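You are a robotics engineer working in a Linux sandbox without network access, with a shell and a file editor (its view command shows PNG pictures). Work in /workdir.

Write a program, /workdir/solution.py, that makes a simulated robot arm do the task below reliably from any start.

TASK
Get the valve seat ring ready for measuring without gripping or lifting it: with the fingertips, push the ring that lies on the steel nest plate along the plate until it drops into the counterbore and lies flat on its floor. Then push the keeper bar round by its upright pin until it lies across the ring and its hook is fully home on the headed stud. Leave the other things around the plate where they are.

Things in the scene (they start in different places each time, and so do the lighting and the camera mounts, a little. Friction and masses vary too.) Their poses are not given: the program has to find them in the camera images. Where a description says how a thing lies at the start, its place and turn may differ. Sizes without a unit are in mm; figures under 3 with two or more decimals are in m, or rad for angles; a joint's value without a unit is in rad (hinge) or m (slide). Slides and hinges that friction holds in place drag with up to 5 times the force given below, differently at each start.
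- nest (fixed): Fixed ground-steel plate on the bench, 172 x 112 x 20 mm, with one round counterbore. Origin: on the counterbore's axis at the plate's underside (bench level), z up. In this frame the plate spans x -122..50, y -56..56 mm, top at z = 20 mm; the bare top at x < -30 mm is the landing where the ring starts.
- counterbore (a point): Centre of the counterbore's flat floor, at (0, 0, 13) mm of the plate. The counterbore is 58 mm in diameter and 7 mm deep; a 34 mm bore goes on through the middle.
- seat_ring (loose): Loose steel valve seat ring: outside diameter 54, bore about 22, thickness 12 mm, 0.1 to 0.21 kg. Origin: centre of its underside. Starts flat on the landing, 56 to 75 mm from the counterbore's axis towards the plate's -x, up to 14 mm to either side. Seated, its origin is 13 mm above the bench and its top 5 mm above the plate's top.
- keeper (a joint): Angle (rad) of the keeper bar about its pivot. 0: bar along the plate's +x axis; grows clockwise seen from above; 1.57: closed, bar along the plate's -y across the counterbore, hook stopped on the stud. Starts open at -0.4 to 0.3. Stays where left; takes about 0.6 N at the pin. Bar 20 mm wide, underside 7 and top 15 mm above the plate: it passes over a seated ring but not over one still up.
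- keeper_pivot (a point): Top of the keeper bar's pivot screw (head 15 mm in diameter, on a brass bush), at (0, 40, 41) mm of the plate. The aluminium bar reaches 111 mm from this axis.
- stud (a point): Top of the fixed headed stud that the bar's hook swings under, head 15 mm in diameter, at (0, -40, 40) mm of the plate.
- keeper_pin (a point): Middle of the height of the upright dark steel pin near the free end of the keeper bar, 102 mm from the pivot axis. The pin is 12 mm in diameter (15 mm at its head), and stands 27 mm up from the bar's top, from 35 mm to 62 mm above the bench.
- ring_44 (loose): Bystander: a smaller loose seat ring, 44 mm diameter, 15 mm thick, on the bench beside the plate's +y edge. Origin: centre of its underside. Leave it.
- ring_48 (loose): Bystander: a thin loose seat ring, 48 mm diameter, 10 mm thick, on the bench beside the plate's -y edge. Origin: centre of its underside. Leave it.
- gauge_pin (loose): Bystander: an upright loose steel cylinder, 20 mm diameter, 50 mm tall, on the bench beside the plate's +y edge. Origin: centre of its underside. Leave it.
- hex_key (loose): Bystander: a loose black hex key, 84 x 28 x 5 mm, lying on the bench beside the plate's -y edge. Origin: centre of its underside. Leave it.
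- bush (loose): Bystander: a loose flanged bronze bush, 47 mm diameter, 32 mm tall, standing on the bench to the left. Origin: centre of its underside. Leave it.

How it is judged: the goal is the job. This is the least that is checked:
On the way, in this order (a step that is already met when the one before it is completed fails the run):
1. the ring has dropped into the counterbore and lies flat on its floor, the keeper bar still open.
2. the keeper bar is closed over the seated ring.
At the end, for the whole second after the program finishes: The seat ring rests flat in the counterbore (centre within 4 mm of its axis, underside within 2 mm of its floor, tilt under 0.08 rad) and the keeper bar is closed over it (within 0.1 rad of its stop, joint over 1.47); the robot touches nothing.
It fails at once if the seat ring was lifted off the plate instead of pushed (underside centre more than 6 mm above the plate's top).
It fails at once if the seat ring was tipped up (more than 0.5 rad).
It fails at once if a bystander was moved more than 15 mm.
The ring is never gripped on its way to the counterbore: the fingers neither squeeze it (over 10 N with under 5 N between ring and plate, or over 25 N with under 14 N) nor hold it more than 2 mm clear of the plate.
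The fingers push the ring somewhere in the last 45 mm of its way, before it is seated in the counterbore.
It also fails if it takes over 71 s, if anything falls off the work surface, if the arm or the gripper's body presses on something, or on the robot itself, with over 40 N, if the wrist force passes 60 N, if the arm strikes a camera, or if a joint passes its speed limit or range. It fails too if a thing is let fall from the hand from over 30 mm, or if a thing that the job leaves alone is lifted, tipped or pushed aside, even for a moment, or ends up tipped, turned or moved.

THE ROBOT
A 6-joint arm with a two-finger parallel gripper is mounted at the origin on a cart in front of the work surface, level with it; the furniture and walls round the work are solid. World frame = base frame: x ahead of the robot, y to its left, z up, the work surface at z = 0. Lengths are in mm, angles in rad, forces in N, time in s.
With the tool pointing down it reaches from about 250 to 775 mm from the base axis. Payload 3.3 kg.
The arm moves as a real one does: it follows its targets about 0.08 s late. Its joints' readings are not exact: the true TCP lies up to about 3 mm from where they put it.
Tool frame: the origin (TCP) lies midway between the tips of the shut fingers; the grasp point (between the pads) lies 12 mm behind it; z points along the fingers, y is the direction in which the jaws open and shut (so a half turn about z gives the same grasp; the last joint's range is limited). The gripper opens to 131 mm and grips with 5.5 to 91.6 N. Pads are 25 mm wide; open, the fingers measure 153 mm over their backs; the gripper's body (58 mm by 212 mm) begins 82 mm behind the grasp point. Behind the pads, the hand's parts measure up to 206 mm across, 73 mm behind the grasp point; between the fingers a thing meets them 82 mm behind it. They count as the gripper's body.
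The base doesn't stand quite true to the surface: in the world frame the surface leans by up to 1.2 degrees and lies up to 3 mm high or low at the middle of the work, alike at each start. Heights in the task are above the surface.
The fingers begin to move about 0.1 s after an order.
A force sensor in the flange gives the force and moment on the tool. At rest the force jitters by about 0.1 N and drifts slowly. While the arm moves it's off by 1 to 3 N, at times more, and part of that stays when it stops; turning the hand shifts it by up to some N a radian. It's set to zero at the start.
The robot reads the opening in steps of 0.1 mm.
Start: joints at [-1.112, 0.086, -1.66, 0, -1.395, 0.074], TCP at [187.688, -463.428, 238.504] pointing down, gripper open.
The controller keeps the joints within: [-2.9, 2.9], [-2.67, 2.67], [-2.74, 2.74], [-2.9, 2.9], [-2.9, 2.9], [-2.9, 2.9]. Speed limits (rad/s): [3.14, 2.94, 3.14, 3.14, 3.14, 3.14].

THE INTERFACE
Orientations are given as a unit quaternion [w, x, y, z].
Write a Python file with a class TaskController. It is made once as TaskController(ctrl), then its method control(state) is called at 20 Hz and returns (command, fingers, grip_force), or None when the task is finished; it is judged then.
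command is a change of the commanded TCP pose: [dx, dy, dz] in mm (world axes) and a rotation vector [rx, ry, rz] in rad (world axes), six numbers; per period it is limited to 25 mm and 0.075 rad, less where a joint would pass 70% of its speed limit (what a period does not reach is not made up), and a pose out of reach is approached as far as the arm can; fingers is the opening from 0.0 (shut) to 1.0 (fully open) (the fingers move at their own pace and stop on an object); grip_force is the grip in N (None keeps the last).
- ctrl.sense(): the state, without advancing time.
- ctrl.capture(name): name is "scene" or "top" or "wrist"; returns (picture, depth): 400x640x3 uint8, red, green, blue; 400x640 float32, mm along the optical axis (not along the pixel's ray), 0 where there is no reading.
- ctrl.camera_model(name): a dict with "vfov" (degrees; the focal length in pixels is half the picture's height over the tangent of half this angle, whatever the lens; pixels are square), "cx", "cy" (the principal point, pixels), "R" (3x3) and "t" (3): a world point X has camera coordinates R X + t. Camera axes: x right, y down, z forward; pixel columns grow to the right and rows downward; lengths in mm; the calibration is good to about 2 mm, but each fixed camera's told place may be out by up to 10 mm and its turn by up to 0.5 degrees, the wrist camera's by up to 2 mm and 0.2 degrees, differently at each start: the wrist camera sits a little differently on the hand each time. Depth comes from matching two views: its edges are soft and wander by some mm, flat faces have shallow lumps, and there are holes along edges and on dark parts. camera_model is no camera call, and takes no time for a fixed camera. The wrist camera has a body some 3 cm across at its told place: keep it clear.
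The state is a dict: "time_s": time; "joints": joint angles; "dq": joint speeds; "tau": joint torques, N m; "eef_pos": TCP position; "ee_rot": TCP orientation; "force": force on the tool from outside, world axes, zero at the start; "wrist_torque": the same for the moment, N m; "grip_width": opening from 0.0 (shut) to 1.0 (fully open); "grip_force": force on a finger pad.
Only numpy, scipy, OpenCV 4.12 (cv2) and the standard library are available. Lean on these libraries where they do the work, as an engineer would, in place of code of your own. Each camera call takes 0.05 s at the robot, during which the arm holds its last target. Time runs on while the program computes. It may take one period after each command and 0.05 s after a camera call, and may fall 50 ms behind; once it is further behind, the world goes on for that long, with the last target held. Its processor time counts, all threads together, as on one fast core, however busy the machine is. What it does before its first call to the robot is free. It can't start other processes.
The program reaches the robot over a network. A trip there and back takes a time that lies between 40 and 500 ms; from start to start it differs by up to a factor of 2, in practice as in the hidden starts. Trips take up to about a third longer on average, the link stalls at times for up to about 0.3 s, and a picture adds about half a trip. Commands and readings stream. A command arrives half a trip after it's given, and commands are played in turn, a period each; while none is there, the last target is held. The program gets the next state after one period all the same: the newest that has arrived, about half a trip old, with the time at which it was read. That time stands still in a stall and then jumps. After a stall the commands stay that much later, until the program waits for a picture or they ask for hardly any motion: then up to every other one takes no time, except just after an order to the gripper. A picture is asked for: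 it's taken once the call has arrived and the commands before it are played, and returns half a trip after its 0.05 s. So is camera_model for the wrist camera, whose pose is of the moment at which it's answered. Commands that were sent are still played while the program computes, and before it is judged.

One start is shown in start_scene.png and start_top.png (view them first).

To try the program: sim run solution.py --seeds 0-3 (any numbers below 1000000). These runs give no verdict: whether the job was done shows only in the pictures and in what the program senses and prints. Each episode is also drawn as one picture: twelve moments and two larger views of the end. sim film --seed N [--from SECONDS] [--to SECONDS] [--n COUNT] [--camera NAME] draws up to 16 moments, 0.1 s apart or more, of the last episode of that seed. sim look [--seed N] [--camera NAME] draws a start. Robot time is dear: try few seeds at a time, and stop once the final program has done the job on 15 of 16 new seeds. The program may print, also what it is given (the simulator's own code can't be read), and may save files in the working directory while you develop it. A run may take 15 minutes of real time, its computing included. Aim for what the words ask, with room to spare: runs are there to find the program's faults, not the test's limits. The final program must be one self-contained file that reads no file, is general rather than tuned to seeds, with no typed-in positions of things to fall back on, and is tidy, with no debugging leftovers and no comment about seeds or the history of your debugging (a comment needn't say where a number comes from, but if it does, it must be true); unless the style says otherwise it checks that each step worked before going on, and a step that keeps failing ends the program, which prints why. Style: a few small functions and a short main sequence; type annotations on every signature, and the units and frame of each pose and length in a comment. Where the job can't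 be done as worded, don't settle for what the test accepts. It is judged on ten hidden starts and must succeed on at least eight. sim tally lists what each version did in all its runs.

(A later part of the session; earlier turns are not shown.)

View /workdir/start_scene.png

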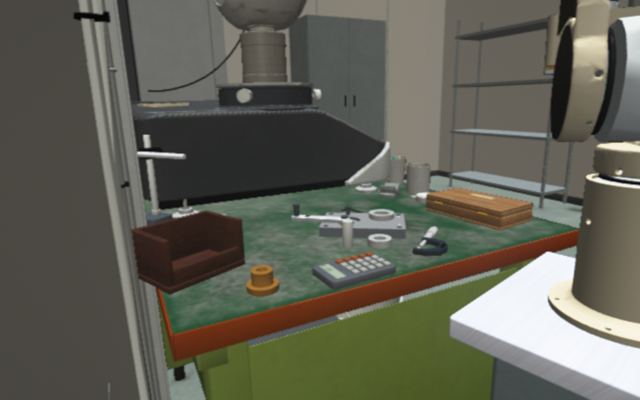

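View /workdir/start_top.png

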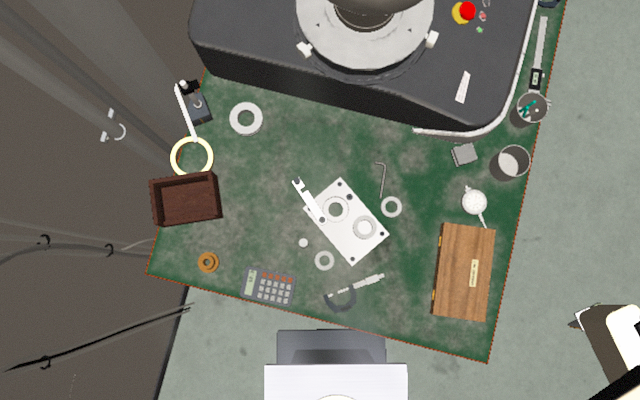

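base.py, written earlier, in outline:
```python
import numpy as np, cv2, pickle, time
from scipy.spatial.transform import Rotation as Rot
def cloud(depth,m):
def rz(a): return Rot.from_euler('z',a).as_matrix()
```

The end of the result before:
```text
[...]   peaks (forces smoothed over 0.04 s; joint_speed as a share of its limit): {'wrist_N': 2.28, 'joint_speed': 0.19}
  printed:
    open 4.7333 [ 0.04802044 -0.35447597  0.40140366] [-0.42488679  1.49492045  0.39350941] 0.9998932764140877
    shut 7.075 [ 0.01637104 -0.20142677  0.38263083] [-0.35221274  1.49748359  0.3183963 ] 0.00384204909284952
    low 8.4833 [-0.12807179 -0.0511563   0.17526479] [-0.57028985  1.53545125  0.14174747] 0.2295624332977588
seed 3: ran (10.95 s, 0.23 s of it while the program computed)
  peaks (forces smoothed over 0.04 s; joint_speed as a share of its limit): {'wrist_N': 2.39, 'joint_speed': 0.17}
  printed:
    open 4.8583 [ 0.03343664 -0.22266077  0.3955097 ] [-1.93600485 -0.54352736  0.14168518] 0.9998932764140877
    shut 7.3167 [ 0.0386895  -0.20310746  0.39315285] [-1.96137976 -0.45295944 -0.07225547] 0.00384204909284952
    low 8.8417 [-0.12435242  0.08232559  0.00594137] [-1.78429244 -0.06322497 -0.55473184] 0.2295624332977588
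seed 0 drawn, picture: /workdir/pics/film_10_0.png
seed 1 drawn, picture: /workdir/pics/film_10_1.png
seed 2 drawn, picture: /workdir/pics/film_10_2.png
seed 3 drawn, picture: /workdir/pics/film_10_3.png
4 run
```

```bash
cd /workdir; cat > v3.py <<'E'
from base import *
import glob
rows=[];r2=[]
for fn in sorted(glob.glob('d1_*.pkl')):
    d=pickle.load(open(fn,'rb'))
    (im,dep),m,st=d['open']
    P=cloud(dep,m); Z=np.zeros(dep.shape); Z[dep>0]=P[:,2]
    c=cv2.applyColorMap(np.clip((Z+5)/70*255,0,255).astype(np.uint8),cv2.COLORMAP_TURBO);c[dep==0]=0
    rows.append(np.vstack([cv2.resize(x[0:300,170:470],None,fx=1.6,fy=1.6,interpolation=cv2.INTER_CUBIC) for x in (im[...,::-1],c)]))
    r2.append(np.vstack([cv2.resize(d[k][0][0][60:300,220:420,::-1],None,fx=2.4,fy=2.4,interpolation=cv2.INTER_CUBIC) for k in ('shut','low')]))
cv2.imwrite('a.png',np.hstack(rows));cv2.imwrite('b.png',np.hstack(r2))
E
python3 v3.py
```

View /workdir/a.png

View /workdir/b.png

View /workdir/pics/film_10_0.png

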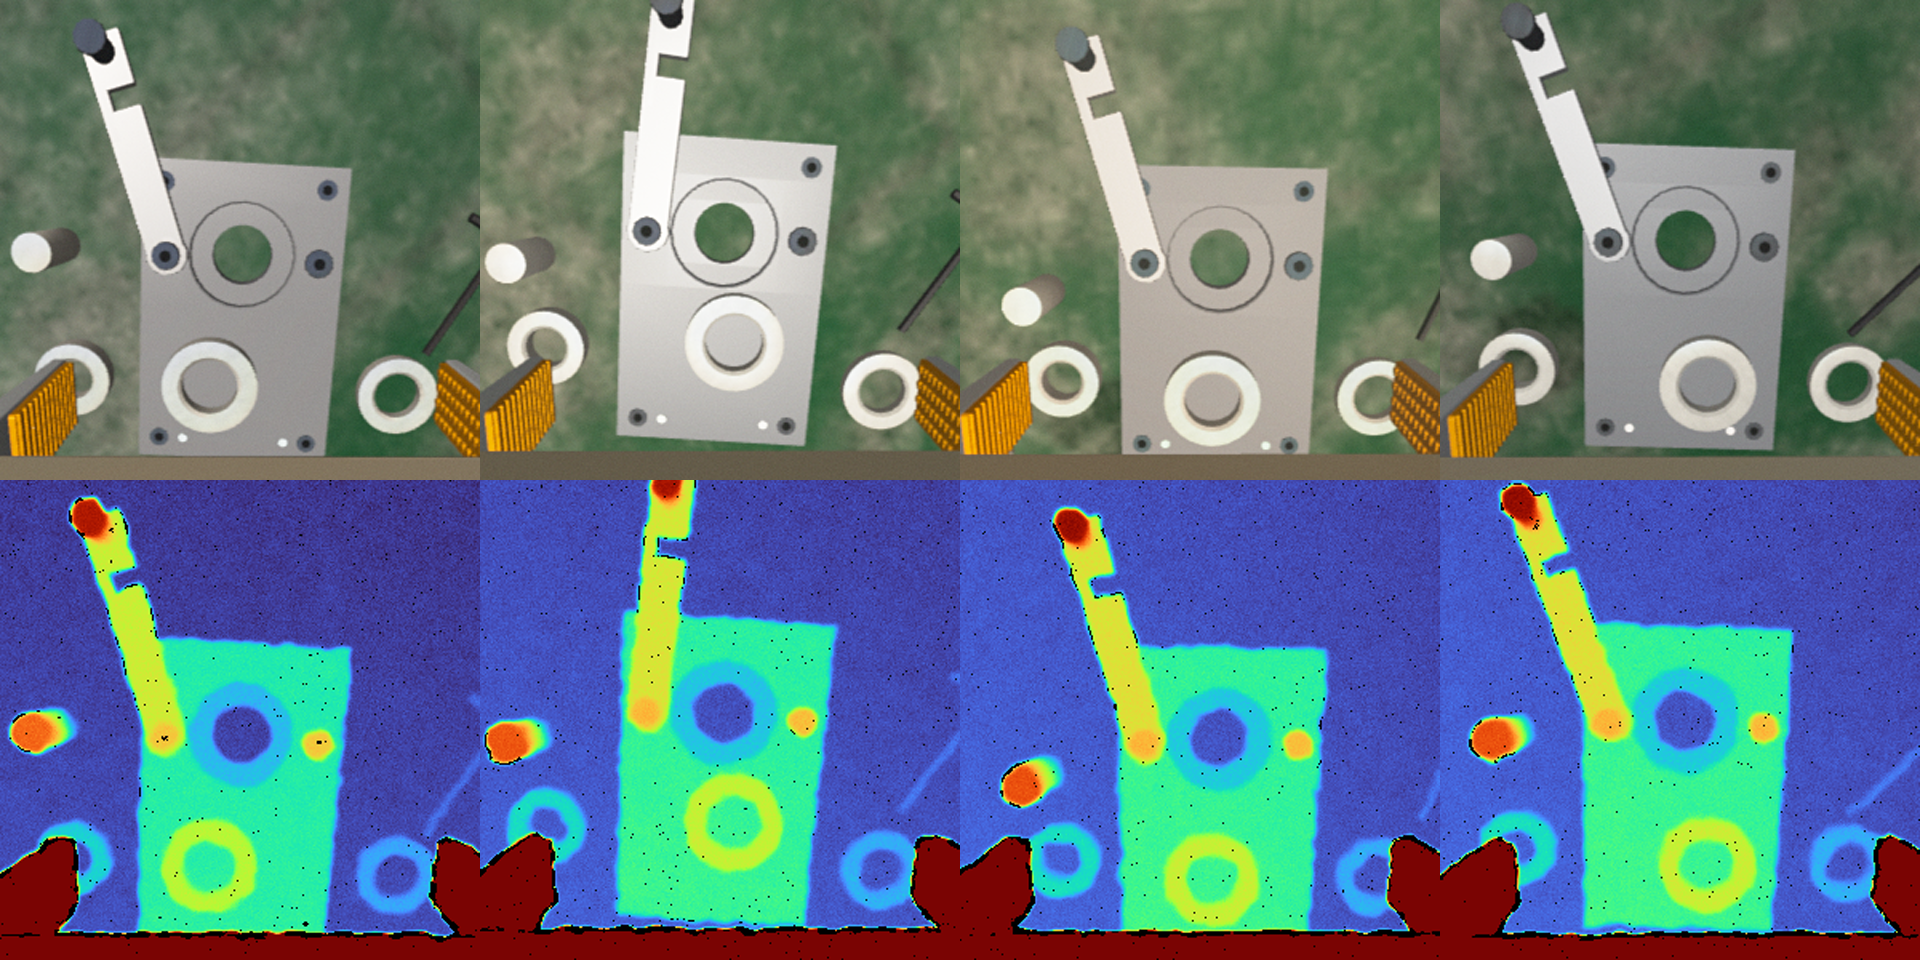

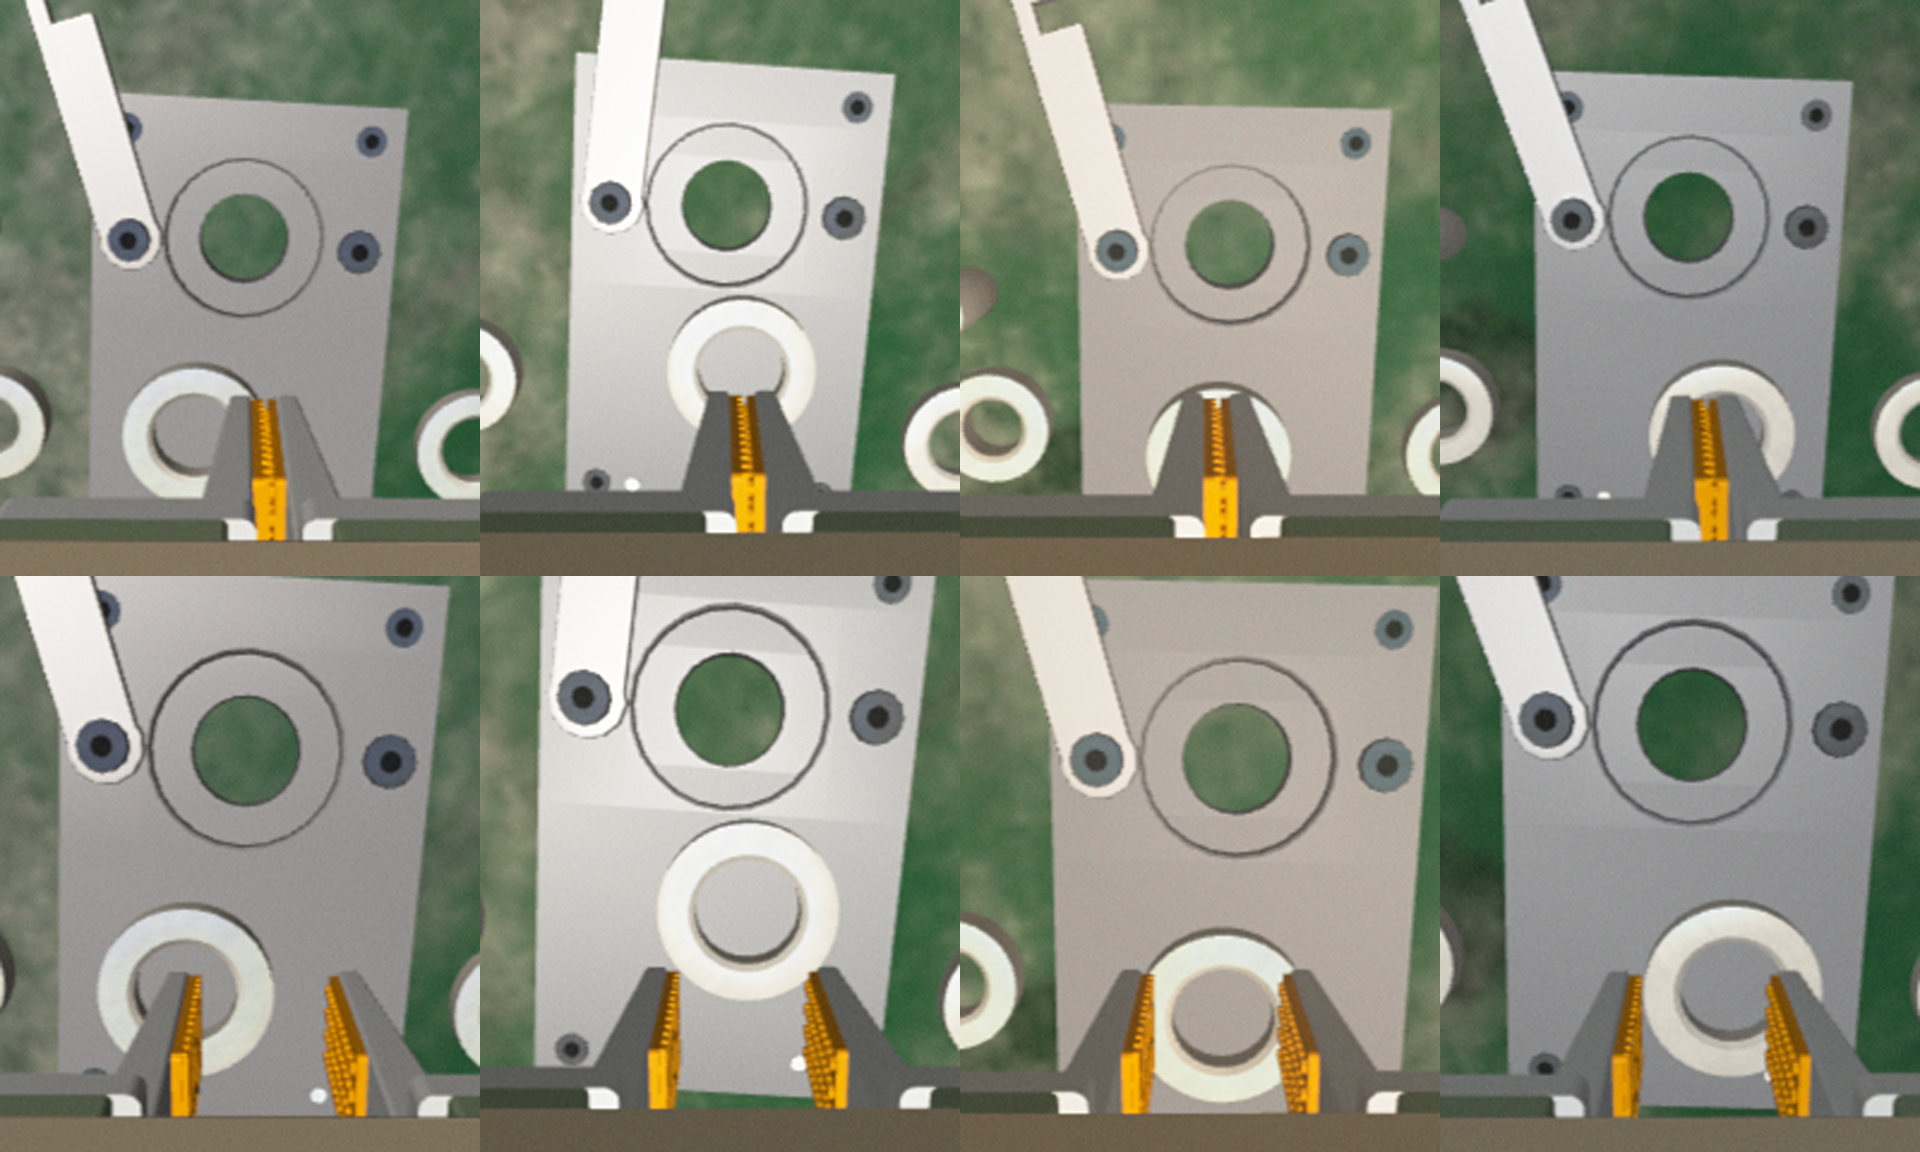

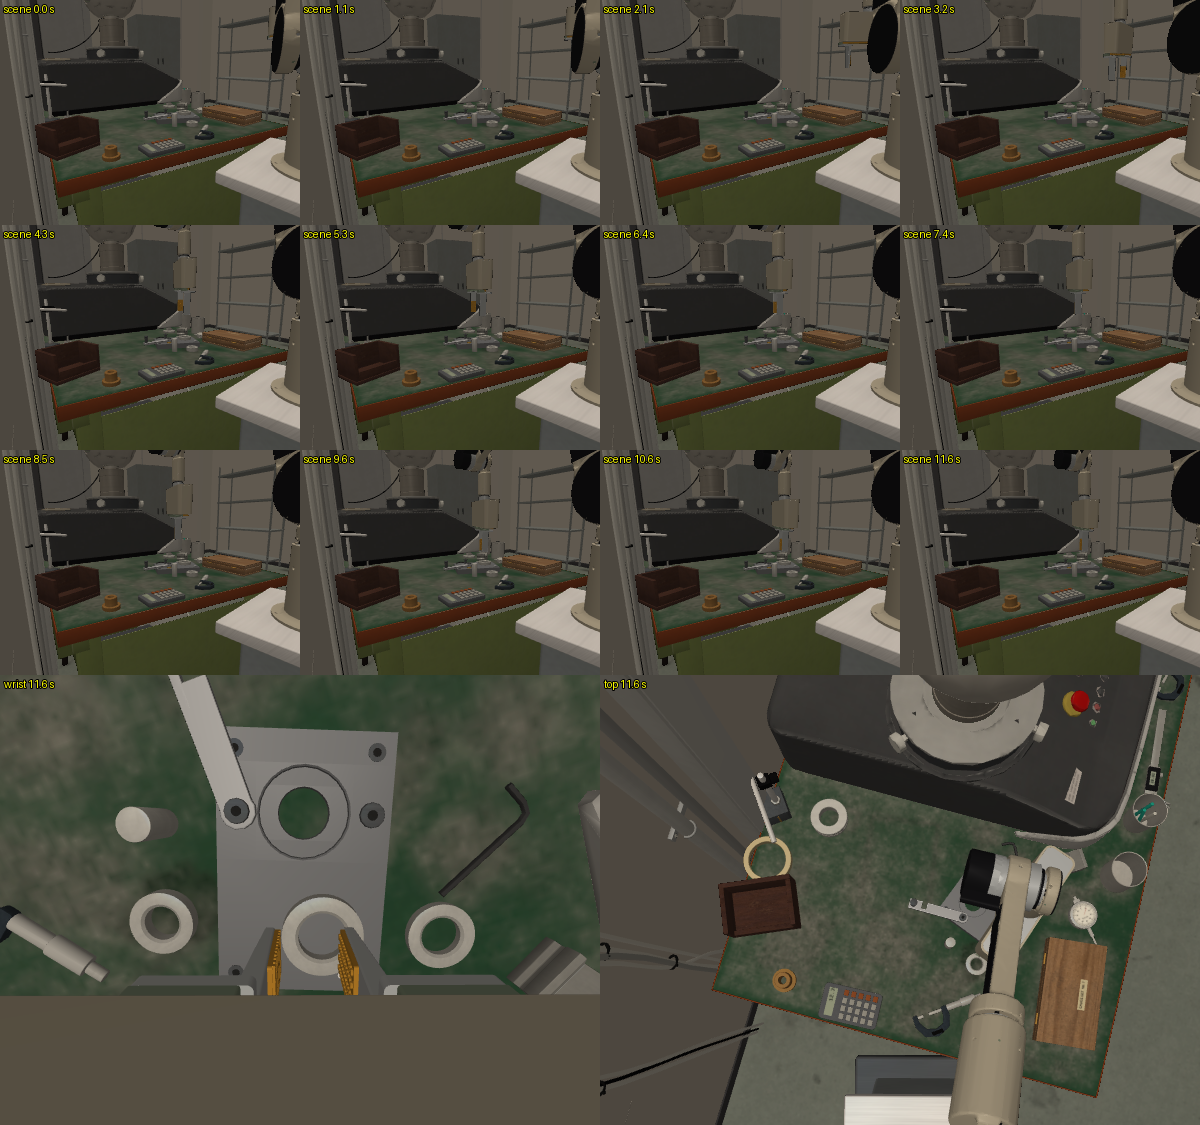

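```bash
cd /workdir; cat > v4.py <<'E'
from base import *
import glob
from scipy.optimize import least_squares
from scipy import ndimage
np.set_printoptions(precision=2,suppress=True,linewidth=200)
def proj(m,X):
    c=X@m['R'].T+m['t'];f=200/np.tan(np.radians(m['vfov'])/2)
    return (c[...,:2]/c[...,2:]*f+[m['cx'],m['cy']]).astype(np.float32)
def circle(x,y,z,r,n=60):
    a=np.linspace(0,2*np.pi,n,endpoint=False);return np.c_[x+r*np.cos(a),y+r*np.sin(a),0*a+z,np.cos(a),np.sin(a)]
def line(p,q,z,n=30):
    p,q=np.array(p,float),np.array(q,float);d=(q-p)/np.linalg.norm(q-p)
    return np.c_[np.linspace(p,q,n),np.full(n,z),np.tile([d[1],-d[0]],(n,1))]
def fit(sig,m,R,o,O,reaches=(8,4,2.5,2),rot=True):
    for reach in reaches:
        s=np.arange(-reach,reach+.01,.2);N=np.c_[O[:,3:],0*O[:,0]]
        uv=proj(m,(O[:,None,:3]+s[:,None]*N[:,None])@R.T+o)
        pr=cv2.remap(sig,uv,None,cv2.INTER_LINEAR).reshape(len(O),len(s),-1)
        g=np.linalg.norm(ndimage.gaussian_filter1d(pr,2.5,axis=1,order=1),axis=2)
        e=s[g.argmax(1)]
        A=np.c_[O[:,3:],(O[:,0]*O[:,4]-O[:,1]*O[:,3])*rot]
        x=least_squares(lambda x:A@x-e,np.zeros(3),loss='cauchy',f_scale=reach/4).x
        o=o+R@[x[0],x[1],0];R=R@rz(x[2])
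    return R,o,e-A@x
parts=[line((-115,-56),(45,-56),20),line((50,-50),(50,15),20,15),line((-20,56),(-115,56),20,20),circle(0,0,13,17,30),circle(0,-40,40,7.5,16),circle(0,40,41,7.5,16),circle(0,0,20,29,40)]
PL=np.vstack(parts);cuts=np.cumsum([len(p) for p in parts])[:-1]
for fn in sorted(glob.glob('d1_*.pkl')):
    d=pickle.load(open(fn,'rb'));a,o0=d['coarse'];R=rz(a);o=np.r_[o0,0];print()
    for k in ['open','shut','low']:
        (im,dep),m,st=d[k];P=cloud(dep,m);L=(P-o)@R
        out=np.maximum(np.abs(L[:,0]+36)-86,np.abs(L[:,1])-56)
        def plane(Q):
            A=np.c_[Q[:,:2],np.ones(len(Q))];c=np.array([0,0,np.median(Q[:,2])])
            for t in (5,3,2):
                kk=np.abs(Q[:,2]-A@c)<t;c=np.linalg.lstsq(A[kk],Q[kk,2],rcond=None)[0]
            return c
        cb=plane(P[(out>15)&(out<100)&(P[:,2]<15)]-np.r_[o[:2],0]);cp=plane(P[(out<-5)&(P[:,2]<30)&(P[:,2]>10)]-np.r_[o[:2],0])
        n=np.r_[-cb[:2],1];n/=np.linalg.norm(n);x=R[:,0]-n*(n@R[:,0]);x/=np.linalg.norm(x);R=np.c_[x,np.cross(n,x),n];o[2]=cp[2]-20
        print(k,'bench',cb*[57.3,57.3,1],'plate',cp*[57.3,57.3,1])
        Z=np.zeros(dep.shape,np.float32);Z[dep>0]=((P-o)@R)[:,2]
        Z=Z[tuple(ndimage.distance_transform_edt(dep==0,return_distances=False,return_indices=True))];Z=np.clip(Z,0,45)
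        Rd,od,e=fit(Z,m,R,o,PL,(15,8,4,2.5,2));print('  depth',od,np.degrees(np.arctan2(Rd[1,0],Rd[0,0])),np.array([np.median(x) for x in np.split(e,cuts)]),np.median(abs(e)))
        R,o,e=fit(im.astype(np.float32),m,Rd,od,PL[:cuts[-1]],(3,2));print('  rgb  ',o,np.degrees(np.arctan2(R[1,0],R[0,0])),np.array([np.median(x) for x in np.split(e,cuts[:-1])]),np.median(abs(e)))
        if k=='open':
            L=(P-o)@R;c=L[(L[:,0]<-25)&(L[:,0]>-110)&(abs(L[:,1])<45)&(abs(L[:,2]-32)<2)&(np.hypot(L[:,0],L[:,1]-40)>15)].mean(0);print('  ring pts',c)
            for nm,sig in (('depth',Z),('rgb',im.astype(np.float32))):
                _,oo,e=fit(sig,m,R,o+R@[c[0],c[1],0],circle(0,0,32,27),(3,2),False);print('  ring',nm,(oo-o)@R,np.median(e),np.median(abs(e)))
            r=np.hypot(*(L[:,:2]-c[:2]).T);print('  prof',np.array([np.median(L[(abs(r-q)<.5),2]) for q in range(8,31)]))
E
python3 v4.py
```

```text

open bench [-0.48 -0.28 -0.28] plate [-0.57 -0.13 19.67]
  depth [546.69  58.15  -0.21] 36.941700803521734 [ 0.15 -0.08 -0.2  -0.43  0.33  0.71 -0.5 ] 0.5297920010169457
  rgb   [546.95  57.78  -0.21] 36.92880777444145 [ 0.01 -0.   -0.01 -0.19 -0.   -0.2 ] 0.18663603009401353
  ring pts [-72.22  14.55  31.66]
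  ring depth [-72.72  14.92  -0.  ] 0.09296424837772295 0.405515710893191
  ring rgb [-73.58  14.62  -0.  ] -0.01035602546744354 0.018537840329777476
  prof [19.94 20.2  20.22 20.32 20.32 20.77 21.09 24.25 28.38 30.02 30.55 31.28 31.76 32.06 31.82 31.85 31.49 30.27 26.17 21.85 21.06 20.53 20.33]
shut bench [-0.47 -0.27 -0.19] plate [-0.49 -0.22 19.78]
  depth [546.61  58.45  -0.22] 36.94283138756304 [ 0.13 -0.4  -0.18 -0.51  0.19 -0.04 -0.36] 0.5270587807088327
  rgb   [547.    57.78  -0.22] 36.89959418032583 [ 0.01  0.02  0.03 -0.1  -0.01 -0.23] 0.17267424235283593
low bench [-0.48 -0.28 -0.09] plate [-0.48 -0.25 19.87]
  depth [547.    57.58  -0.13] 36.73154114560774 [ 0.22 -0.2   0.21 -0.4  -0.27 -0.24 -0.64] 0.44471825085406397
  rgb   [547.16  57.3   -0.13] 36.85259919873079 [ 0.02  0.    0.   -0.01 -0.01 -0.21] 0.01852660922306622

open bench [-0.61 -0.19  1.06] plate [-0.61 -0.16 20.99]
  depth [569.26  24.21   1.  ] 41.34440206161187 [-0.   -0.03 -0.18 -0.3  -0.13  0.48 -0.37] 0.42217612246051384
  rgb   [569.69  23.84   1.  ] 41.192826932524284 [ 0.19 -0.02  0.19 -0.2  -0.18 -0.36] 0.1914980457284488
  ring pts [-58.04  -8.45  31.69]
  ring depth [-58.4   -8.58  -0.  ] 0.14714177770083553 0.4280255767846659
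  ring rgb [-58.85  -9.18   0.  ] -0.00192443390236562 0.011150579051478137
  prof [20.09 20.32 20.33 20.39 20.55 20.8  21.15 22.5  24.56 29.22 31.24 31.87 31.89 31.92 31.97 31.97 31.81 31.23 29.17 24.46 21.29 20.68 20.37]
shut bench [-0.61 -0.18  1.07] plate [-0.6  -0.2  21.02]
  depth [569.27  24.01   1.02] 41.368916652861074 [ 0.01  0.36 -0.04 -0.4   0.17 -0.01 -0.27] 0.45178879913390435
  rgb   [569.69  23.86   1.02] 41.16008105543142 [ 0.19 -0.01  0.19 -0.2  -0.19 -0.3 ] 0.19344730465049967
low bench [-0.6  -0.18  1.14] plate [-0.6  -0.22 21.13]
  depth [569.52  23.43   1.14] 41.26938659903856 [-0.18  0.25 -0.31 -0.63  0.07  0.63 -0.7 ] 0.5591341869951141
  rgb   [569.94  23.28   1.13] 41.19501172170697 [ 0.19  0.04  0.2  -0.18 -0.1  -0.36] 0.19389867613678194

open bench [-0.54 -0.23  1.46] plate [-0.55 -0.27 21.35]
  depth [505.84 -25.35   1.41] 69.29141812920355 [ 0.09 -0.33 -0.01 -0.8  -0.19  0.78 -0.63] 0.6145976317703512
  rgb   [506.28 -25.52   1.41] 68.91619768144542 [-0.    0.01  0.01 -0.18  0.09 -0.2 ] 0.18787536770123517
  ring pts [-78.21   3.25  31.66]
  ring depth [-77.39   3.47  -0.  ] -0.043573242488278104 0.5938037361534128
  ring rgb [-78.06   2.99   0.  ] -0.0030733604498495654 0.013742596715807982
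  prof [20.06 20.18 20.39 20.34 20.28 20.41 21.11 24.49 28.44 30.45 31.57 31.94 31.92 31.94 31.95 32.01 31.75 30.95 28.47 24.35 21.61 20.82 20.4 ]
shut bench [-0.55 -0.22  1.48] plate [-0.6  -0.23 21.44]
  depth [505.75 -25.31   1.44] 69.29898163038125 [-0.01 -0.2  -0.29 -0.99 -0.3   1.09 -0.79] 0.7929177018206616
  rgb   [506.26 -25.54   1.44] 68.89771288244596 [-0.01 -0.18  0.03 -0.19  0.1  -0.2 ] 0.17900425430654926
low bench [-0.44 -0.24  2.46] plate [-0.47 -0.26 22.44]
  depth [506.49 -25.78   2.44] 68.96164651554938 [ 0.06 -0.07 -0.19 -0.69 -0.39  0.25 -0.58] 0.5188401093693349
  rgb   [507.05 -25.95   2.44] 68.8747715298011 [ 0.   -0.   -0.01 -0.2  -0.   -0.19] 0.008488803236686654

open bench [-0.6 -0.1  1.6] plate [-0.59 -0.11 21.55]
  depth [529.36 -99.26   1.6 ] 53.29744127014334 [-0.08  0.18 -0.01 -0.39 -0.1   0.6  -0.21] 0.4173501288215294
  rgb   [530.03 -99.39   1.6 ] 53.12134981563021 [ 0.2   0.01  0.18 -0.2  -0.01 -0.19] 0.19270620504772448
  ring pts [-78.22 -14.97  31.73]
  ring depth [-78.43 -14.53  -0.  ] 0.2934677054006646 0.4927873129093313
  ring rgb [-78.86 -14.77  -0.  ] 0.00979882457042891 0.021634496808985465
  prof [19.93 19.93 19.81 20.03 20.27 20.16 21.2  23.62 26.05 29.14 31.2  31.95 32.12 32.03 32.02 32.   31.75 30.96 29.25 25.17 22.47 20.87 20.28]
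shut bench [-0.61 -0.1   1.61] plate [-0.56 -0.11 21.61]
  depth [529.63 -99.19   1.61] 53.00494718613107 [-0.1   0.1  -0.33 -0.25 -0.21  0.31 -0.27] 0.516382167611156
  rgb   [530.   -99.57   1.61] 53.14030249794207 [ 0.18 -0.03  0.23 -0.19 -0.   -0.19] 0.18470336034147364
low bench [-0.49 -0.16  2.86] plate [-0.48 -0.19 22.84]
  depth [ 530.4  -100.18    2.84] 53.1938795876954 [-0.    0.2   0.21 -0.4  -0.41  0.21 -0.4 ] 0.4004393318406797
  rgb   [ 530.87 -100.23    2.84] 53.11620020275943 [ 0.19  0.19  0.2  -0.19 -0.   -0.1 ] 0.1932781051731665
```

```bash
cd /workdir; cat > solution.py <<'E'
"""Push the valve seat ring into the nest's counterbore, then push the keeper bar shut.

Lengths are in mm, angles in rad, forces in N, times in s. A pose is a 4x4 matrix that takes
its own frame's coordinates to the world's, unless a comment names another frame.
  plate frame: origin on the counterbore's axis at bench level, z up, the landing towards -x
  ring frame:  origin at the centre of the ring's top face, z along its axis
  bar frame:   origin on the pivot's axis at bench level, x along the bar; it closes towards -y
  tool frame:  origin at the TCP, z along the fingers, the wrist camera on the +x side
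"""
from typing import Any, Generator, Iterable, Optional

import cv2
import numpy as np
from scipy import ndimage
from scipy.optimize import least_squares
from scipy.spatial.transform import Rotation

Array = np.ndarray
Command = tuple[Array, float, float]
Steps = Generator[Command, None, Any]

# The fixture (mm, plate frame).
PLATE_X, PLATE_HALF_WIDTH, PLATE_TOP = (-122.0, 50.0), 56.0, 20.0
COUNTERBORE_RADIUS, BORE_RADIUS, FLOOR = 29.0, 17.0, 13.0
RING_RADIUS, RING_THICKNESS = 27.0, 12.0
RING_FACE = (18.0, 24.0)      # radii between which the ring's top is flat, clear of its edges
PIVOT_Y, PIVOT_TOP, STUD_Y, STUD_TOP, HEAD_RADIUS = 40.0, 41.0, -40.0, 40.0, 7.5
BAR_HALF_WIDTH, BAR_TOP = 10.0, 35.0
BAR_SHANK = (15.0, 68.0)      # the plain stretch between pivot and hook (mm, bar frame x)
CLOSED = np.pi / 2            # keeper angle at the stop (rad)

# The hand (mm, tool frame).
FULL_OPENING, PAD_HALF_WIDTH = 131.0, 12.5
FORK_OPENING = 30.0           # the ring centres itself between fingertips this far apart
FORK_REACH = PAD_HALF_WIDTH + np.sqrt(RING_RADIUS**2 - (FORK_OPENING / 2) ** 2)  # TCP to ring axis

# The plan: TCP places (mm).
OVERVIEW = (-50.0, 0.0, 130.0)  # plate frame; the wrist camera sees the whole plate from here
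TRAVEL_HEIGHT = 85.0            # above the bench; clears the keeper's pin
PUSH_HEIGHT = PLATE_TOP + 4.0   # above the bench
STANDOFF = 8.0                  # gap to a thing when coming down beside it or leaving it
CHECKPOINT = 30.0               # the ring is measured again this far short of the axis
OVERTRAVEL = 0.5                # the ring is aimed this far past the axis
AT_PIN = (105.0, 17.0, 47.0)    # bar frame; the back of a shut finger touches the pin
LEAN = 0.35                     # rad; keeps hand and camera from overhanging the pin's arc
MAX_FORK_YAW = 0.3              # rad, plate frame; the fingers stay clear of stud and pivot

PERIOD = 0.05                   # s
GRIP = 10.0                     # N
BUMP_FORCE, STOP_FORCE = 12.0, 6.0  # N; an unexpected contact, and the hook on the stud
TRIES = 3


class Failure(Exception):
    """A step did not work, and the program has to end."""


# ---------------------------------------------------------------- geometry

def pose(x: float = 0, y: float = 0, z: float = 0, yaw: float = 0, pitch: float = 0,
         roll: float = 0) -> Array:
    """A pose at (x, y, z) mm, turned about its z, then y, then x axis (rad)."""
    result = np.eye(4)
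    result[:3, :3] = Rotation.from_euler("ZYX", [yaw, pitch, roll]).as_matrix()
    result[:3, 3] = x, y, z
    return result


def to_world(frame: Array, points: Array) -> Array:
    """Points (mm) given in a frame, in the world."""
    return points @ frame[:3, :3].T + frame[:3, 3]


def to_local(frame: Array, points: Array) -> Array:
    """World points (mm) in a frame."""
    return (points - frame[:3, 3]) @ frame[:3, :3]


def difference(start: Array, end: Array) -> Array:
    """The shift (mm) and rotation vector (rad) from one pose to another, in world axes."""
    turn = Rotation.from_matrix(end[:3, :3] @ start[:3, :3].T)
    return np.r_[end[:3, 3] - start[:3, 3], turn.as_rotvec()]


def displaced(start: Array, change: Array) -> Array:
    """A pose after a shift (mm) and a rotation vector (rad) in world axes."""
    result = pose(*(start[:3, 3] + change[:3]))
    result[:3, :3] = Rotation.from_rotvec(change[3:]).as_matrix() @ start[:3, :3]
    return result


def ramp(duration: float) -> Array:
    """Shares of a smooth move, one per period, for a duration (s) at the peak speed."""
    count = int(np.ceil(max(duration, 0.25) * np.pi / 2 / PERIOD))
    return 0.5 - 0.5 * np.cos(np.pi * np.arange(1, count + 1) / count)


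def beyond_plate(x: Array, y: Array) -> Array:
    """How far (mm) places in the plate frame lie outside the plate; negative inside."""
    return np.max([PLATE_X[0] - x, x - PLATE_X[1], np.abs(y) - PLATE_HALF_WIDTH], axis=0)


def bar_frame(plate: Array, angle: float) -> Array:
    """The bar's pose at a keeper angle (rad)."""
    return plate @ pose(y=PIVOT_Y, yaw=-angle)


def circle(y: float, z: float, radius: float, count: int) -> Array:
    """Outline of a level circle about (0, y, z): rows of a point (mm) and its unit normal."""
    angles = np.linspace(0, 2 * np.pi, count, endpoint=False)
    normals = np.c_[np.cos(angles), np.sin(angles), np.zeros(count)]
    return np.c_[radius * normals + (0, y, z), normals]


def line(start: tuple[float, float], end: tuple[float, float], z: float, count: int) -> Array:
    """Outline of a level edge between two (x, y): rows of a point (mm) and its unit normal."""
    dx, dy = np.subtract(end, start)
    normal = np.array([dy, -dx, 0]) / np.hypot(dx, dy)
    return np.c_[np.linspace((*start, z), (*end, z), count), np.tile(normal, (count, 1))]


# Edges that the open bar leaves visible (plate frame), the ring's rim and the bar's sides.
PLATE_OUTLINE = np.vstack([
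    line((-90, -PLATE_HALF_WIDTH), (45, -PLATE_HALF_WIDTH), PLATE_TOP, 30),
    line((-90, PLATE_HALF_WIDTH), (-20, PLATE_HALF_WIDTH), PLATE_TOP, 20),
    line((PLATE_X[1], -50), (PLATE_X[1], 10), PLATE_TOP, 20),
    circle(0, FLOOR, BORE_RADIUS, 20),
    circle(STUD_Y, STUD_TOP, HEAD_RADIUS, 16),
    circle(PIVOT_Y, PIVOT_TOP, HEAD_RADIUS, 16)])
RING_OUTLINE = circle(0, 0, RING_RADIUS, 72)
BAR_OUTLINE = np.vstack([line((BAR_SHANK[0], y), (BAR_SHANK[1], y), BAR_TOP, 30)
                         for y in (-BAR_HALF_WIDTH, BAR_HALF_WIDTH)])


# ---------------------------------------------------------------- vision

class View:
    """One picture with depth. `cloud` has a world point (mm) per pixel, `points` the read ones."""

    def __init__(self, ctrl: Any, name: str) -> None:
        picture, depth = ctrl.capture(name)
        camera = ctrl.camera_model(name)
        self.colour = picture.astype(np.float32)
        self.rotation, self.offset = np.asarray(camera["R"]), np.asarray(camera["t"])
        self.centre = np.array([camera["cx"], camera["cy"]])
        self.focal = depth.shape[0] / 2 / np.tan(np.radians(camera["vfov"]) / 2)
        rows, columns = np.indices(depth.shape)
        rays = np.dstack([(np.dstack([columns, rows]) - self.centre) / self.focal,
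                          np.ones(depth.shape)])
        filled = np.where(depth > 0, depth, cv2.dilate(depth, np.ones((5, 5))))
        self.cloud = (rays * filled[..., None] - self.offset) @ self.rotation
        self.points = self.cloud[depth > 0]

    def sample(self, image: Array, points: Array) -> Array:
        """An image's channels where a 2D array of world points (mm) appears in this view."""
        seen = points @ self.rotation.T + self.offset
        pixels = (seen[..., :2] / seen[..., 2:] * self.focal + self.centre).astype(np.float32)
        return np.atleast_3d(cv2.remap(image, pixels, None, cv2.INTER_LINEAR,
                                       borderMode=cv2.BORDER_REPLICATE))


def fit_plane(frame: Array, points: Array, what: str) -> Array:
    """A frame lifted and tilted onto the main plane of points (mm) given in that frame."""
    if len(points) < 200:
        raise Failure(f"the camera does not see {what}")
    points = points[::1 + len(points) // 4000]
    terms = np.c_[points[:, :2], np.ones(len(points))]
    plane = np.array([0, 0, np.median(points[:, 2])])
    for _ in range(6):
        errors = np.abs(points[:, 2] - terms @ plane)
        near = errors <= 2.5 * np.median(errors)
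        plane = np.linalg.lstsq(terms[near], points[near, 2], rcond=None)[0]
    return frame @ pose(z=plane[2], pitch=-np.arctan(plane[0]), roll=np.arctan(plane[1]))


def height_map(points: Array, axis: Array, unseen: float) -> Array:
    """Mean height (mm) of points in the cells of a square grid, with x along the first index."""
    cell = axis[1] - axis[0]
    edges = np.r_[axis, axis[-1] + cell] - cell / 2
    total, count = (cv2.GaussianBlur(np.histogram2d(*points[:, :2].T, edges, weights=w)[0],
                                     (0, 0), 0.7) for w in (points[:, 2], None))
    return np.where(count > 0.05, total / np.maximum(count, 0.05), unseen).astype(np.float32)


def match_plate(view: View, around: Array, span: float, yaws: Array) -> Array:
    """The plate's rough pose: the best match of its relief within a span (mm) of a frame."""
    cell, half = 3.0, 50
    points = to_local(around, view.points[::2])
    points = points[(np.abs(points) < (span, span, 70)).all(axis=1)]
    bench = fit_plane(around, points, "the bench")
    points = to_local(bench, to_world(around, points))
    points[:, 2] = np.clip(points[:, 2], -5, PLATE_TOP + 4)
    axis = np.arange(-span, span, cell)
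    heights = height_map(points, axis, PLATE_TOP / 2)
    grid = np.moveaxis(np.mgrid[-half:half + 1, -half:half + 1] * cell, 0, -1)
    matches = []
    for yaw in yaws:
        x, y = np.moveaxis(grid @ pose(yaw=yaw)[:2, :2], -1, 0)
        radius, outside = np.hypot(x, y), beyond_plate(x, y)
        relief = np.select([radius < BORE_RADIUS, radius < COUNTERBORE_RADIUS, outside < 0],
                           [0, FLOOR, PLATE_TOP]).astype(np.float32)
        weight = np.select([radius < BORE_RADIUS, outside < 15], [2, 1]).astype(np.float32)
        cost = cv2.matchTemplate(heights, relief, cv2.TM_SQDIFF, mask=weight) / np.sum(weight**2)
        i, j = np.unravel_index(cost.argmin(), cost.shape)
        matches.append((cost[i, j], axis[i + half], axis[j + half], yaw))
    cost, x, y, yaw = min(matches)
    if np.sqrt(cost) > 0.45 * PLATE_TOP:
        raise Failure("nothing on the bench looks like the nest plate")
    return bench @ pose(x, y, yaw=yaw)


def fit_outline(view: View, frame: Array, outline: Array, free: tuple[int, int, int],
                what: str) -> Array:
    """A frame moved in the free ones of x, y and yaw until its outline lies on the view's edges.

    Edges in height draw it in whatever the lighting; edges in colour, being sharper, finish it.
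    """
    heights = np.clip(to_local(frame, view.cloud)[..., 2], -35, 45).astype(np.float32)
    points, normals = outline[:, :3], outline[:, 3:]
    terms = np.c_[normals[:, :2], np.cross(points, normals)[:, 2]] * free
    for image, reach in ((heights, 7.0), (heights, 3.0), (view.colour, 2.0), (view.colour, 1.5)):
        steps = np.arange(-reach, reach + 0.05, 0.1)  # mm along each normal
        across = to_world(frame, points[:, None] + steps[:, None] * normals[:, None])
        slopes = ndimage.gaussian_filter1d(view.sample(image, across), 5, axis=1, order=1)
        contrast = np.linalg.norm(slopes, axis=2)
        offsets, strength = steps[contrast.argmax(axis=1)], contrast.max(axis=1)
        weights = np.minimum(strength / (np.median(strength) + 1e-6), 1)
        x, y, yaw = shift = least_squares(lambda s: weights * (terms @ s - offsets), np.zeros(3),
                                          loss="cauchy", f_scale=reach / 4).x * free
        if image is heights and np.mean(np.abs(terms @ shift - offsets) < 2) < 0.4:
            raise Failure(f"the outline of {what} does not fit the picture")
        frame = frame @ pose(x, y, yaw=yaw)
    return frame


def measure_plate(view: View, guess: Array) -> Array:
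    """The plate's pose, from a guess that is good to a few mm."""
    points = to_local(guess, view.points[::3])
    x, y, z = points.T
    on_top = (beyond_plate(x, y) < -4) & (np.abs(z - PLATE_TOP) < 4)
    level = fit_plane(guess, points[on_top], "the plate's top") @ pose(z=-PLATE_TOP)
    return fit_outline(view, level, PLATE_OUTLINE, (1, 1, 1), "the plate")


def measure_ring(view: View, plate: Array) -> Array:
    """The ring's pose in the plate frame, whether it lies on the plate, tipped or seated."""
    points = to_local(plate, view.points)
    points = points[(beyond_plate(*points[:, :2].T) < 0) & (points[:, 2] < PIVOT_TOP)]
    axis = np.arange(PLATE_X[0], -PLATE_X[0])
    raised = (height_map(points, axis, 0) > PLATE_TOP + 2.5).astype(np.float32)
    radius = np.hypot(*np.mgrid[-32:33, -32:33])
    annulus = np.select([radius < 11, radius < 15, radius < RING_RADIUS, radius < 32],
                        [-1, 0, 1, -1]).astype(np.float32)
    score = cv2.filter2D(raised, -1, annulus) / np.sum(annulus > 0)
    if score.max() < 0.5:
        raise Failure("the seat ring is not on the plate")
    centre = pose(*axis[list(np.unravel_index(score.argmax(), score.shape))])
    points = to_local(centre, points)
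    radius = np.hypot(*points[:, :2].T)
    face = points[(radius > RING_FACE[0]) & (radius < RING_FACE[1])]
    ring = fit_plane(plate @ centre, face, "the ring's top")
    return np.linalg.inv(plate) @ fit_outline(view, ring, RING_OUTLINE, (1, 1, 0), "the ring")


def measure_keeper(view: View, plate: Array) -> float:
    """The keeper's angle (rad). The ring has to be seated, and so lower than the bar."""
    x, y, z = to_local(bar_frame(plate, 0), view.points).T
    radius, angles = np.hypot(x, y), -np.arctan2(y, x)
    on_bar = ((radius > BAR_SHANK[0]) & (radius < BAR_SHANK[1]) & (np.abs(z - BAR_TOP) < 2.5)
              & (angles > -1) & (angles < CLOSED + 1))
    if on_bar.sum() < 200:
        raise Failure("the camera does not see the keeper bar")
    guess = bar_frame(plate, np.median(angles[on_bar]))
    along = plate[:3, :3].T @ fit_outline(view, guess, BAR_OUTLINE, (0, 0, 1), "the bar")[:3, 0]
    return float(-np.arctan2(along[1], along[0]))


# ---------------------------------------------------------------- motion

class Arm:
    """Motions as generators that yield one command per period."""

    def __init__(self, ctrl: Any) -> None:
        self.ctrl = ctrl
        self.state = ctrl.sense()
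        self.target = self.measured()  # commanded TCP pose
        self.opening = FULL_OPENING    # commanded gap between the fingers (mm)

    def measured(self) -> Array:
        """The TCP's pose as last read."""
        result = pose(*self.state["eef_pos"])
        result[:3, :3] = Rotation.from_quat(np.roll(self.state["ee_rot"], -1)).as_matrix()
        return result

    def step(self, target: Array) -> Steps:
        """Command a TCP pose for one period."""
        change, self.target = difference(self.target, target), target
        yield change, self.opening / FULL_OPENING, GRIP

    def settle(self) -> Steps:
        """Hold until the arm and the fingers have arrived and are at rest."""
        rested = 0
        for _ in range(round(4 / PERIOD)):
            yield from self.step(self.target)
            arrived = (np.linalg.norm(self.state["eef_pos"] - self.target[:3, 3]) < 2
                       and abs(self.state["grip_width"] * FULL_OPENING - self.opening) < 2
                       and np.abs(self.state["dq"]).max() < 0.02)
            rested = rested + 1 if arrived else 0
            if rested == 5:
                return
        raise Failure("the arm or the fingers did not arrive")

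    def follow(self, path: Iterable[Array], limit: float) -> Steps:
        """Follow TCP poses; return False as soon as the force has changed by a limit (N).

        With a limit, the arm waits while the link is stalled, rather than go on without feeling.
        """
        unloaded = np.array(self.state["force"])
        for target in path:
            read_at = self.state["time_s"]
            yield from self.step(target)
            while np.isfinite(limit) and self.state["time_s"] == read_at:
                yield from self.step(target)
            if np.linalg.norm(self.state["force"] - unloaded) > limit:
                return False
        return True

    def move(self, goal: Array, speed: float, limit: float = np.inf) -> Steps:
        """Go straight to a TCP pose at a peak speed (mm/s); return as `follow` does."""
        start, change = self.target, difference(self.target, goal)
        duration = max(np.linalg.norm(change[:3]) / speed, np.linalg.norm(change[3:]) / 1.0)
        return (yield from self.follow((displaced(start, s * change) for s in ramp(duration)),
                                       limit))

    def rise(self) -> Steps:
        """Go straight up to the travel height, if lower."""
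        if self.target[2, 3] < TRAVEL_HEIGHT:
            yield from self.move(pose(z=TRAVEL_HEIGHT - self.target[2, 3]) @ self.target, 120)

    def come_down(self, goal: Array, opening: float) -> Steps:
        """Reach a TCP pose from above, with the fingers at an opening (mm)."""
        self.opening = opening
        yield from self.move(pose(z=TRAVEL_HEIGHT - goal[2, 3]) @ goal, 200)
        yield from self.settle()
        if not (yield from self.move(goal, 50, BUMP_FORCE)):
            raise Failure("the fingers met something on the way down")
        yield from self.settle()

    def look(self) -> Steps:
        """Come to rest and return the wrist camera's view."""
        yield from self.settle()
        return View(self.ctrl, "wrist")


# ---------------------------------------------------------------- the task

def survey(arm: Arm, plate: Array) -> Steps:
    """Go up to the overview with the fingers out of the way, and return the view from there."""
    yield from arm.rise()
    arm.opening = FULL_OPENING
    yield from arm.move(plate @ pose(*OVERVIEW, roll=np.pi), 250)
    return (yield from arm.look())


def is_seated(ring: Array) -> bool:
    """Whether a ring pose (plate frame) is flat on the counterbore's floor."""
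    x, y, z = ring[:3, 3]
    tilt = np.arccos(min(ring[2, 2], 1))
    print(f"ring: centre ({x:.1f}, {y:.1f}) mm, underside {z - RING_THICKNESS - FLOOR:.1f} mm "
          f"above the floor, tilt {tilt:.3f} rad")
    return np.hypot(x, y) < 3 and abs(z - RING_THICKNESS - FLOOR) < 1.2 and tilt < 0.05


def push_ring(arm: Arm, plate: Array, ring: Array) -> Steps:
    """Push the ring (pose in the plate frame) to the counterbore's axis with both fingertips."""
    x, y = ring[:2, 3]
    yaw = np.clip(np.arctan2(-y, -x), -MAX_FORK_YAW, MAX_FORK_YAW)
    fork = pose(z=PUSH_HEIGHT, yaw=yaw) @ pose(-FORK_REACH, roll=np.pi)  # TCP, ring on the axis
    back = pose(-STANDOFF)
    yield from arm.come_down(plate @ pose(x, y) @ fork @ back, FORK_OPENING)

    # Ring and plate in one close picture give the way left, free of hand-eye error.
    share = min(CHECKPOINT / np.hypot(x, y), 1)
    free = yield from arm.move(plate @ pose(share * x, share * y) @ fork, 30, BUMP_FORCE)
    if free:
        view = yield from arm.look()
        plate = measure_plate(view, plate)
        x, y = measure_ring(view, plate)[:2, 3]
        way_left = plate[:3, :3] @ (-x, -y, 0)
        goal = pose(*way_left) @ arm.target @ pose(OVERTRAVEL)
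        free = yield from arm.move(goal, 15, BUMP_FORCE)
    if free:
        yield from arm.settle()
    else:
        print("the ring resisted the push")
    yield from arm.move(arm.target @ back, 30)


def push_keeper(arm: Arm, plate: Array, angle: float) -> Steps:
    """Push the bar round by its pin, from an angle (rad) until the stud stops it."""
    hand = pose(*AT_PIN, pitch=-LEAN, roll=np.pi)  # TCP in the bar frame
    gap = STANDOFF / AT_PIN[0]                     # rad
    start, near = angle - gap, min(max(angle - gap, CLOSED - gap / 2), CLOSED)
    yield from arm.come_down(bar_frame(plate, start) @ hand, 0)

    sweep = start + (near - start) * ramp((near - start) / 0.5)
    if (yield from arm.follow((bar_frame(plate, a) @ hand for a in sweep), BUMP_FORCE)):
        yield from arm.settle()
        creep = np.arange(near, CLOSED + gap, 0.03 * PERIOD)
        if (yield from arm.follow((bar_frame(plate, a) @ hand for a in creep), STOP_FORCE)):
            print("the keeper's stop was not felt")
    else:
        print("the keeper resisted the push")
    yield from arm.move(arm.target @ pose(y=-STANDOFF), 40)


def seat_ring(arm: Arm, view: View, plate: Array) -> Steps:
    """Push the ring until it is seen seated; return the last view and plate pose."""
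    for pushes in range(TRIES + 1):
        ring = measure_ring(view, plate)
        if is_seated(ring):
            return view, plate
        if pushes < TRIES:
            yield from push_ring(arm, plate, ring)
            view = yield from survey(arm, plate)
            plate = measure_plate(view, plate)
    raise Failure(f"the ring is not seated after {TRIES} pushes")


def close_keeper(arm: Arm, view: View, plate: Array) -> Steps:
    """Push the keeper until it is seen home."""
    for pushes in range(TRIES + 1):
        angle = measure_keeper(view, plate)
        print(f"keeper: {angle:.3f} rad")
        if angle > CLOSED - 0.02:
            return
        if pushes < TRIES:
            yield from push_keeper(arm, plate, angle)
            view = yield from survey(arm, plate)
    raise Failure(f"the keeper is not home after {TRIES} pushes")


def main(arm: Arm) -> Steps:
    """Find the plate, seat the ring, close the keeper."""
    try:
        workspace = pose(x=510)  # middle of the arm's reach
        plate = match_plate(View(arm.ctrl, "top"), workspace, 400, np.radians(range(0, 360, 5)))
        view = yield from survey(arm, plate)
        plate = measure_plate(view, match_plate(view, plate, 200, np.radians(range(-12, 13, 2))))
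        view, plate = yield from seat_ring(arm, view, plate)
        yield from close_keeper(arm, view, plate)
        print("done: the ring is seated and the keeper is home")
    except Failure as failure:
        print(f"stopped: {failure}")
        yield from arm.rise()


class TaskController:
    """Hands the main sequence each new state, and the robot its next command."""

    def __init__(self, ctrl: Any) -> None:
        self.arm = Arm(ctrl)
        self.steps = main(self.arm)

    def control(self, state: dict[str, Any]) -> Optional[Command]:
        self.arm.state = state
        return next(self.steps, None)
E
cat > off.py <<'E'
from solution import *
import pickle,glob,time
np.set_printoptions(precision=2,suppress=True,linewidth=200)
class C:
    def __init__(s,d): s.d=d
    def capture(s,n): return s.d[0]
    def camera_model(s,n): return s.d[1]
def sh(T): return T[:3,3],np.degrees(Rotation.from_matrix(T[:3,:3]).as_euler('ZYX'))
if __name__=='__main__':
  for fn in sorted(glob.glob('d1_*.pkl')):
    d=pickle.load(open(fn,'rb'));t=time.process_time()
    p=match_plate(View(C(d['top']),''),pose(x=510),400,np.radians(range(0,360,5)));print(*sh(p),time.process_time()-t);t=time.process_time()
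    v=View(C(d['open']),'');p=match_plate(v,p,200,np.radians(range(-12,13,2)));print(*sh(p))
    p=measure_plate(v,p);print(*sh(p));print(*sh(measure_ring(v,p)),time.process_time()-t)
    print(measure_keeper(v,p))
    v=View(C(d['low']),'');p=measure_plate(v,p);print(*sh(p));print(*sh(measure_ring(v,p)));print()
E
python3 off.py; python3 -c "
from solution import *
print((pose(pitch=-LEAN,roll=np.pi)).round(2))"
```

```text
[557.   62.    3.9] [40.    0.12 -0.05] 0.8561222750000002
[546.    57.99  -0.14] [38.    0.57  0.08]
[546.98  57.81  -0.17] [36.92  0.49  0.18]
[-73.68  14.62  31.8 ] [-0.   -0.25  0.02] 0.560345919
-0.3273424693312177
[547.19  57.28  -0.14] [36.9   0.51  0.04]
[-73.66  14.64  31.95] [-0.    0.35 -0.05]

[569.    20.     6.32] [45.    0.81 -0.23] 0.8403878229999999
[566.84  23.47   1.08] [43.    0.57  0.27]
[569.7   23.87   1.04] [41.18  0.56  0.31]
[-58.91  -9.2   31.85] [ 0.   -0.11 -0.11] 0.42272200200000043
0.07237209321819457
[569.98  23.32   1.14] [41.2   0.55  0.29]
[-58.91  -9.21  31.95] [-0.   -0.19  0.02]

[503.   -10.    -1.97] [70.    0.13  0.29] 0.815354363
[505.75 -25.89   1.54] [68.    0.41  0.44]
[506.28 -25.54   1.4 ] [68.87  0.49  0.44]
[-78.14   2.94  31.82] [-0.   -0.41  0.04] 0.4869620380000006
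-0.2903587695960432
[507.09 -25.95   2.43] [68.88  0.36  0.3 ]
[-82.15  -2.89  31.81] [-0.    0.12  0.11]

[536.   -97.    11.54] [55.    0.51  0.21] 0.9569893010000001
[529.78 -98.85   1.61] [53.    0.43  0.44]
[530.05 -99.38   1.6 ] [53.11  0.42  0.41]
[-78.89 -14.74  31.99] [ 0.   -0.25 -0.21] 0.6009091410000007
-0.36893958498113133
[ 530.86 -100.2     2.84] [53.15  0.43  0.29]
[-78.88 -14.67  31.83] [ 0.   -0.13  0.1 ]

[[ 0.94 -0.    0.34  0.  ]
 [-0.   -1.   -0.    0.  ]
 [ 0.34  0.   -0.94  0.  ]
 [ 0.    0.    0.    1.  ]]
```

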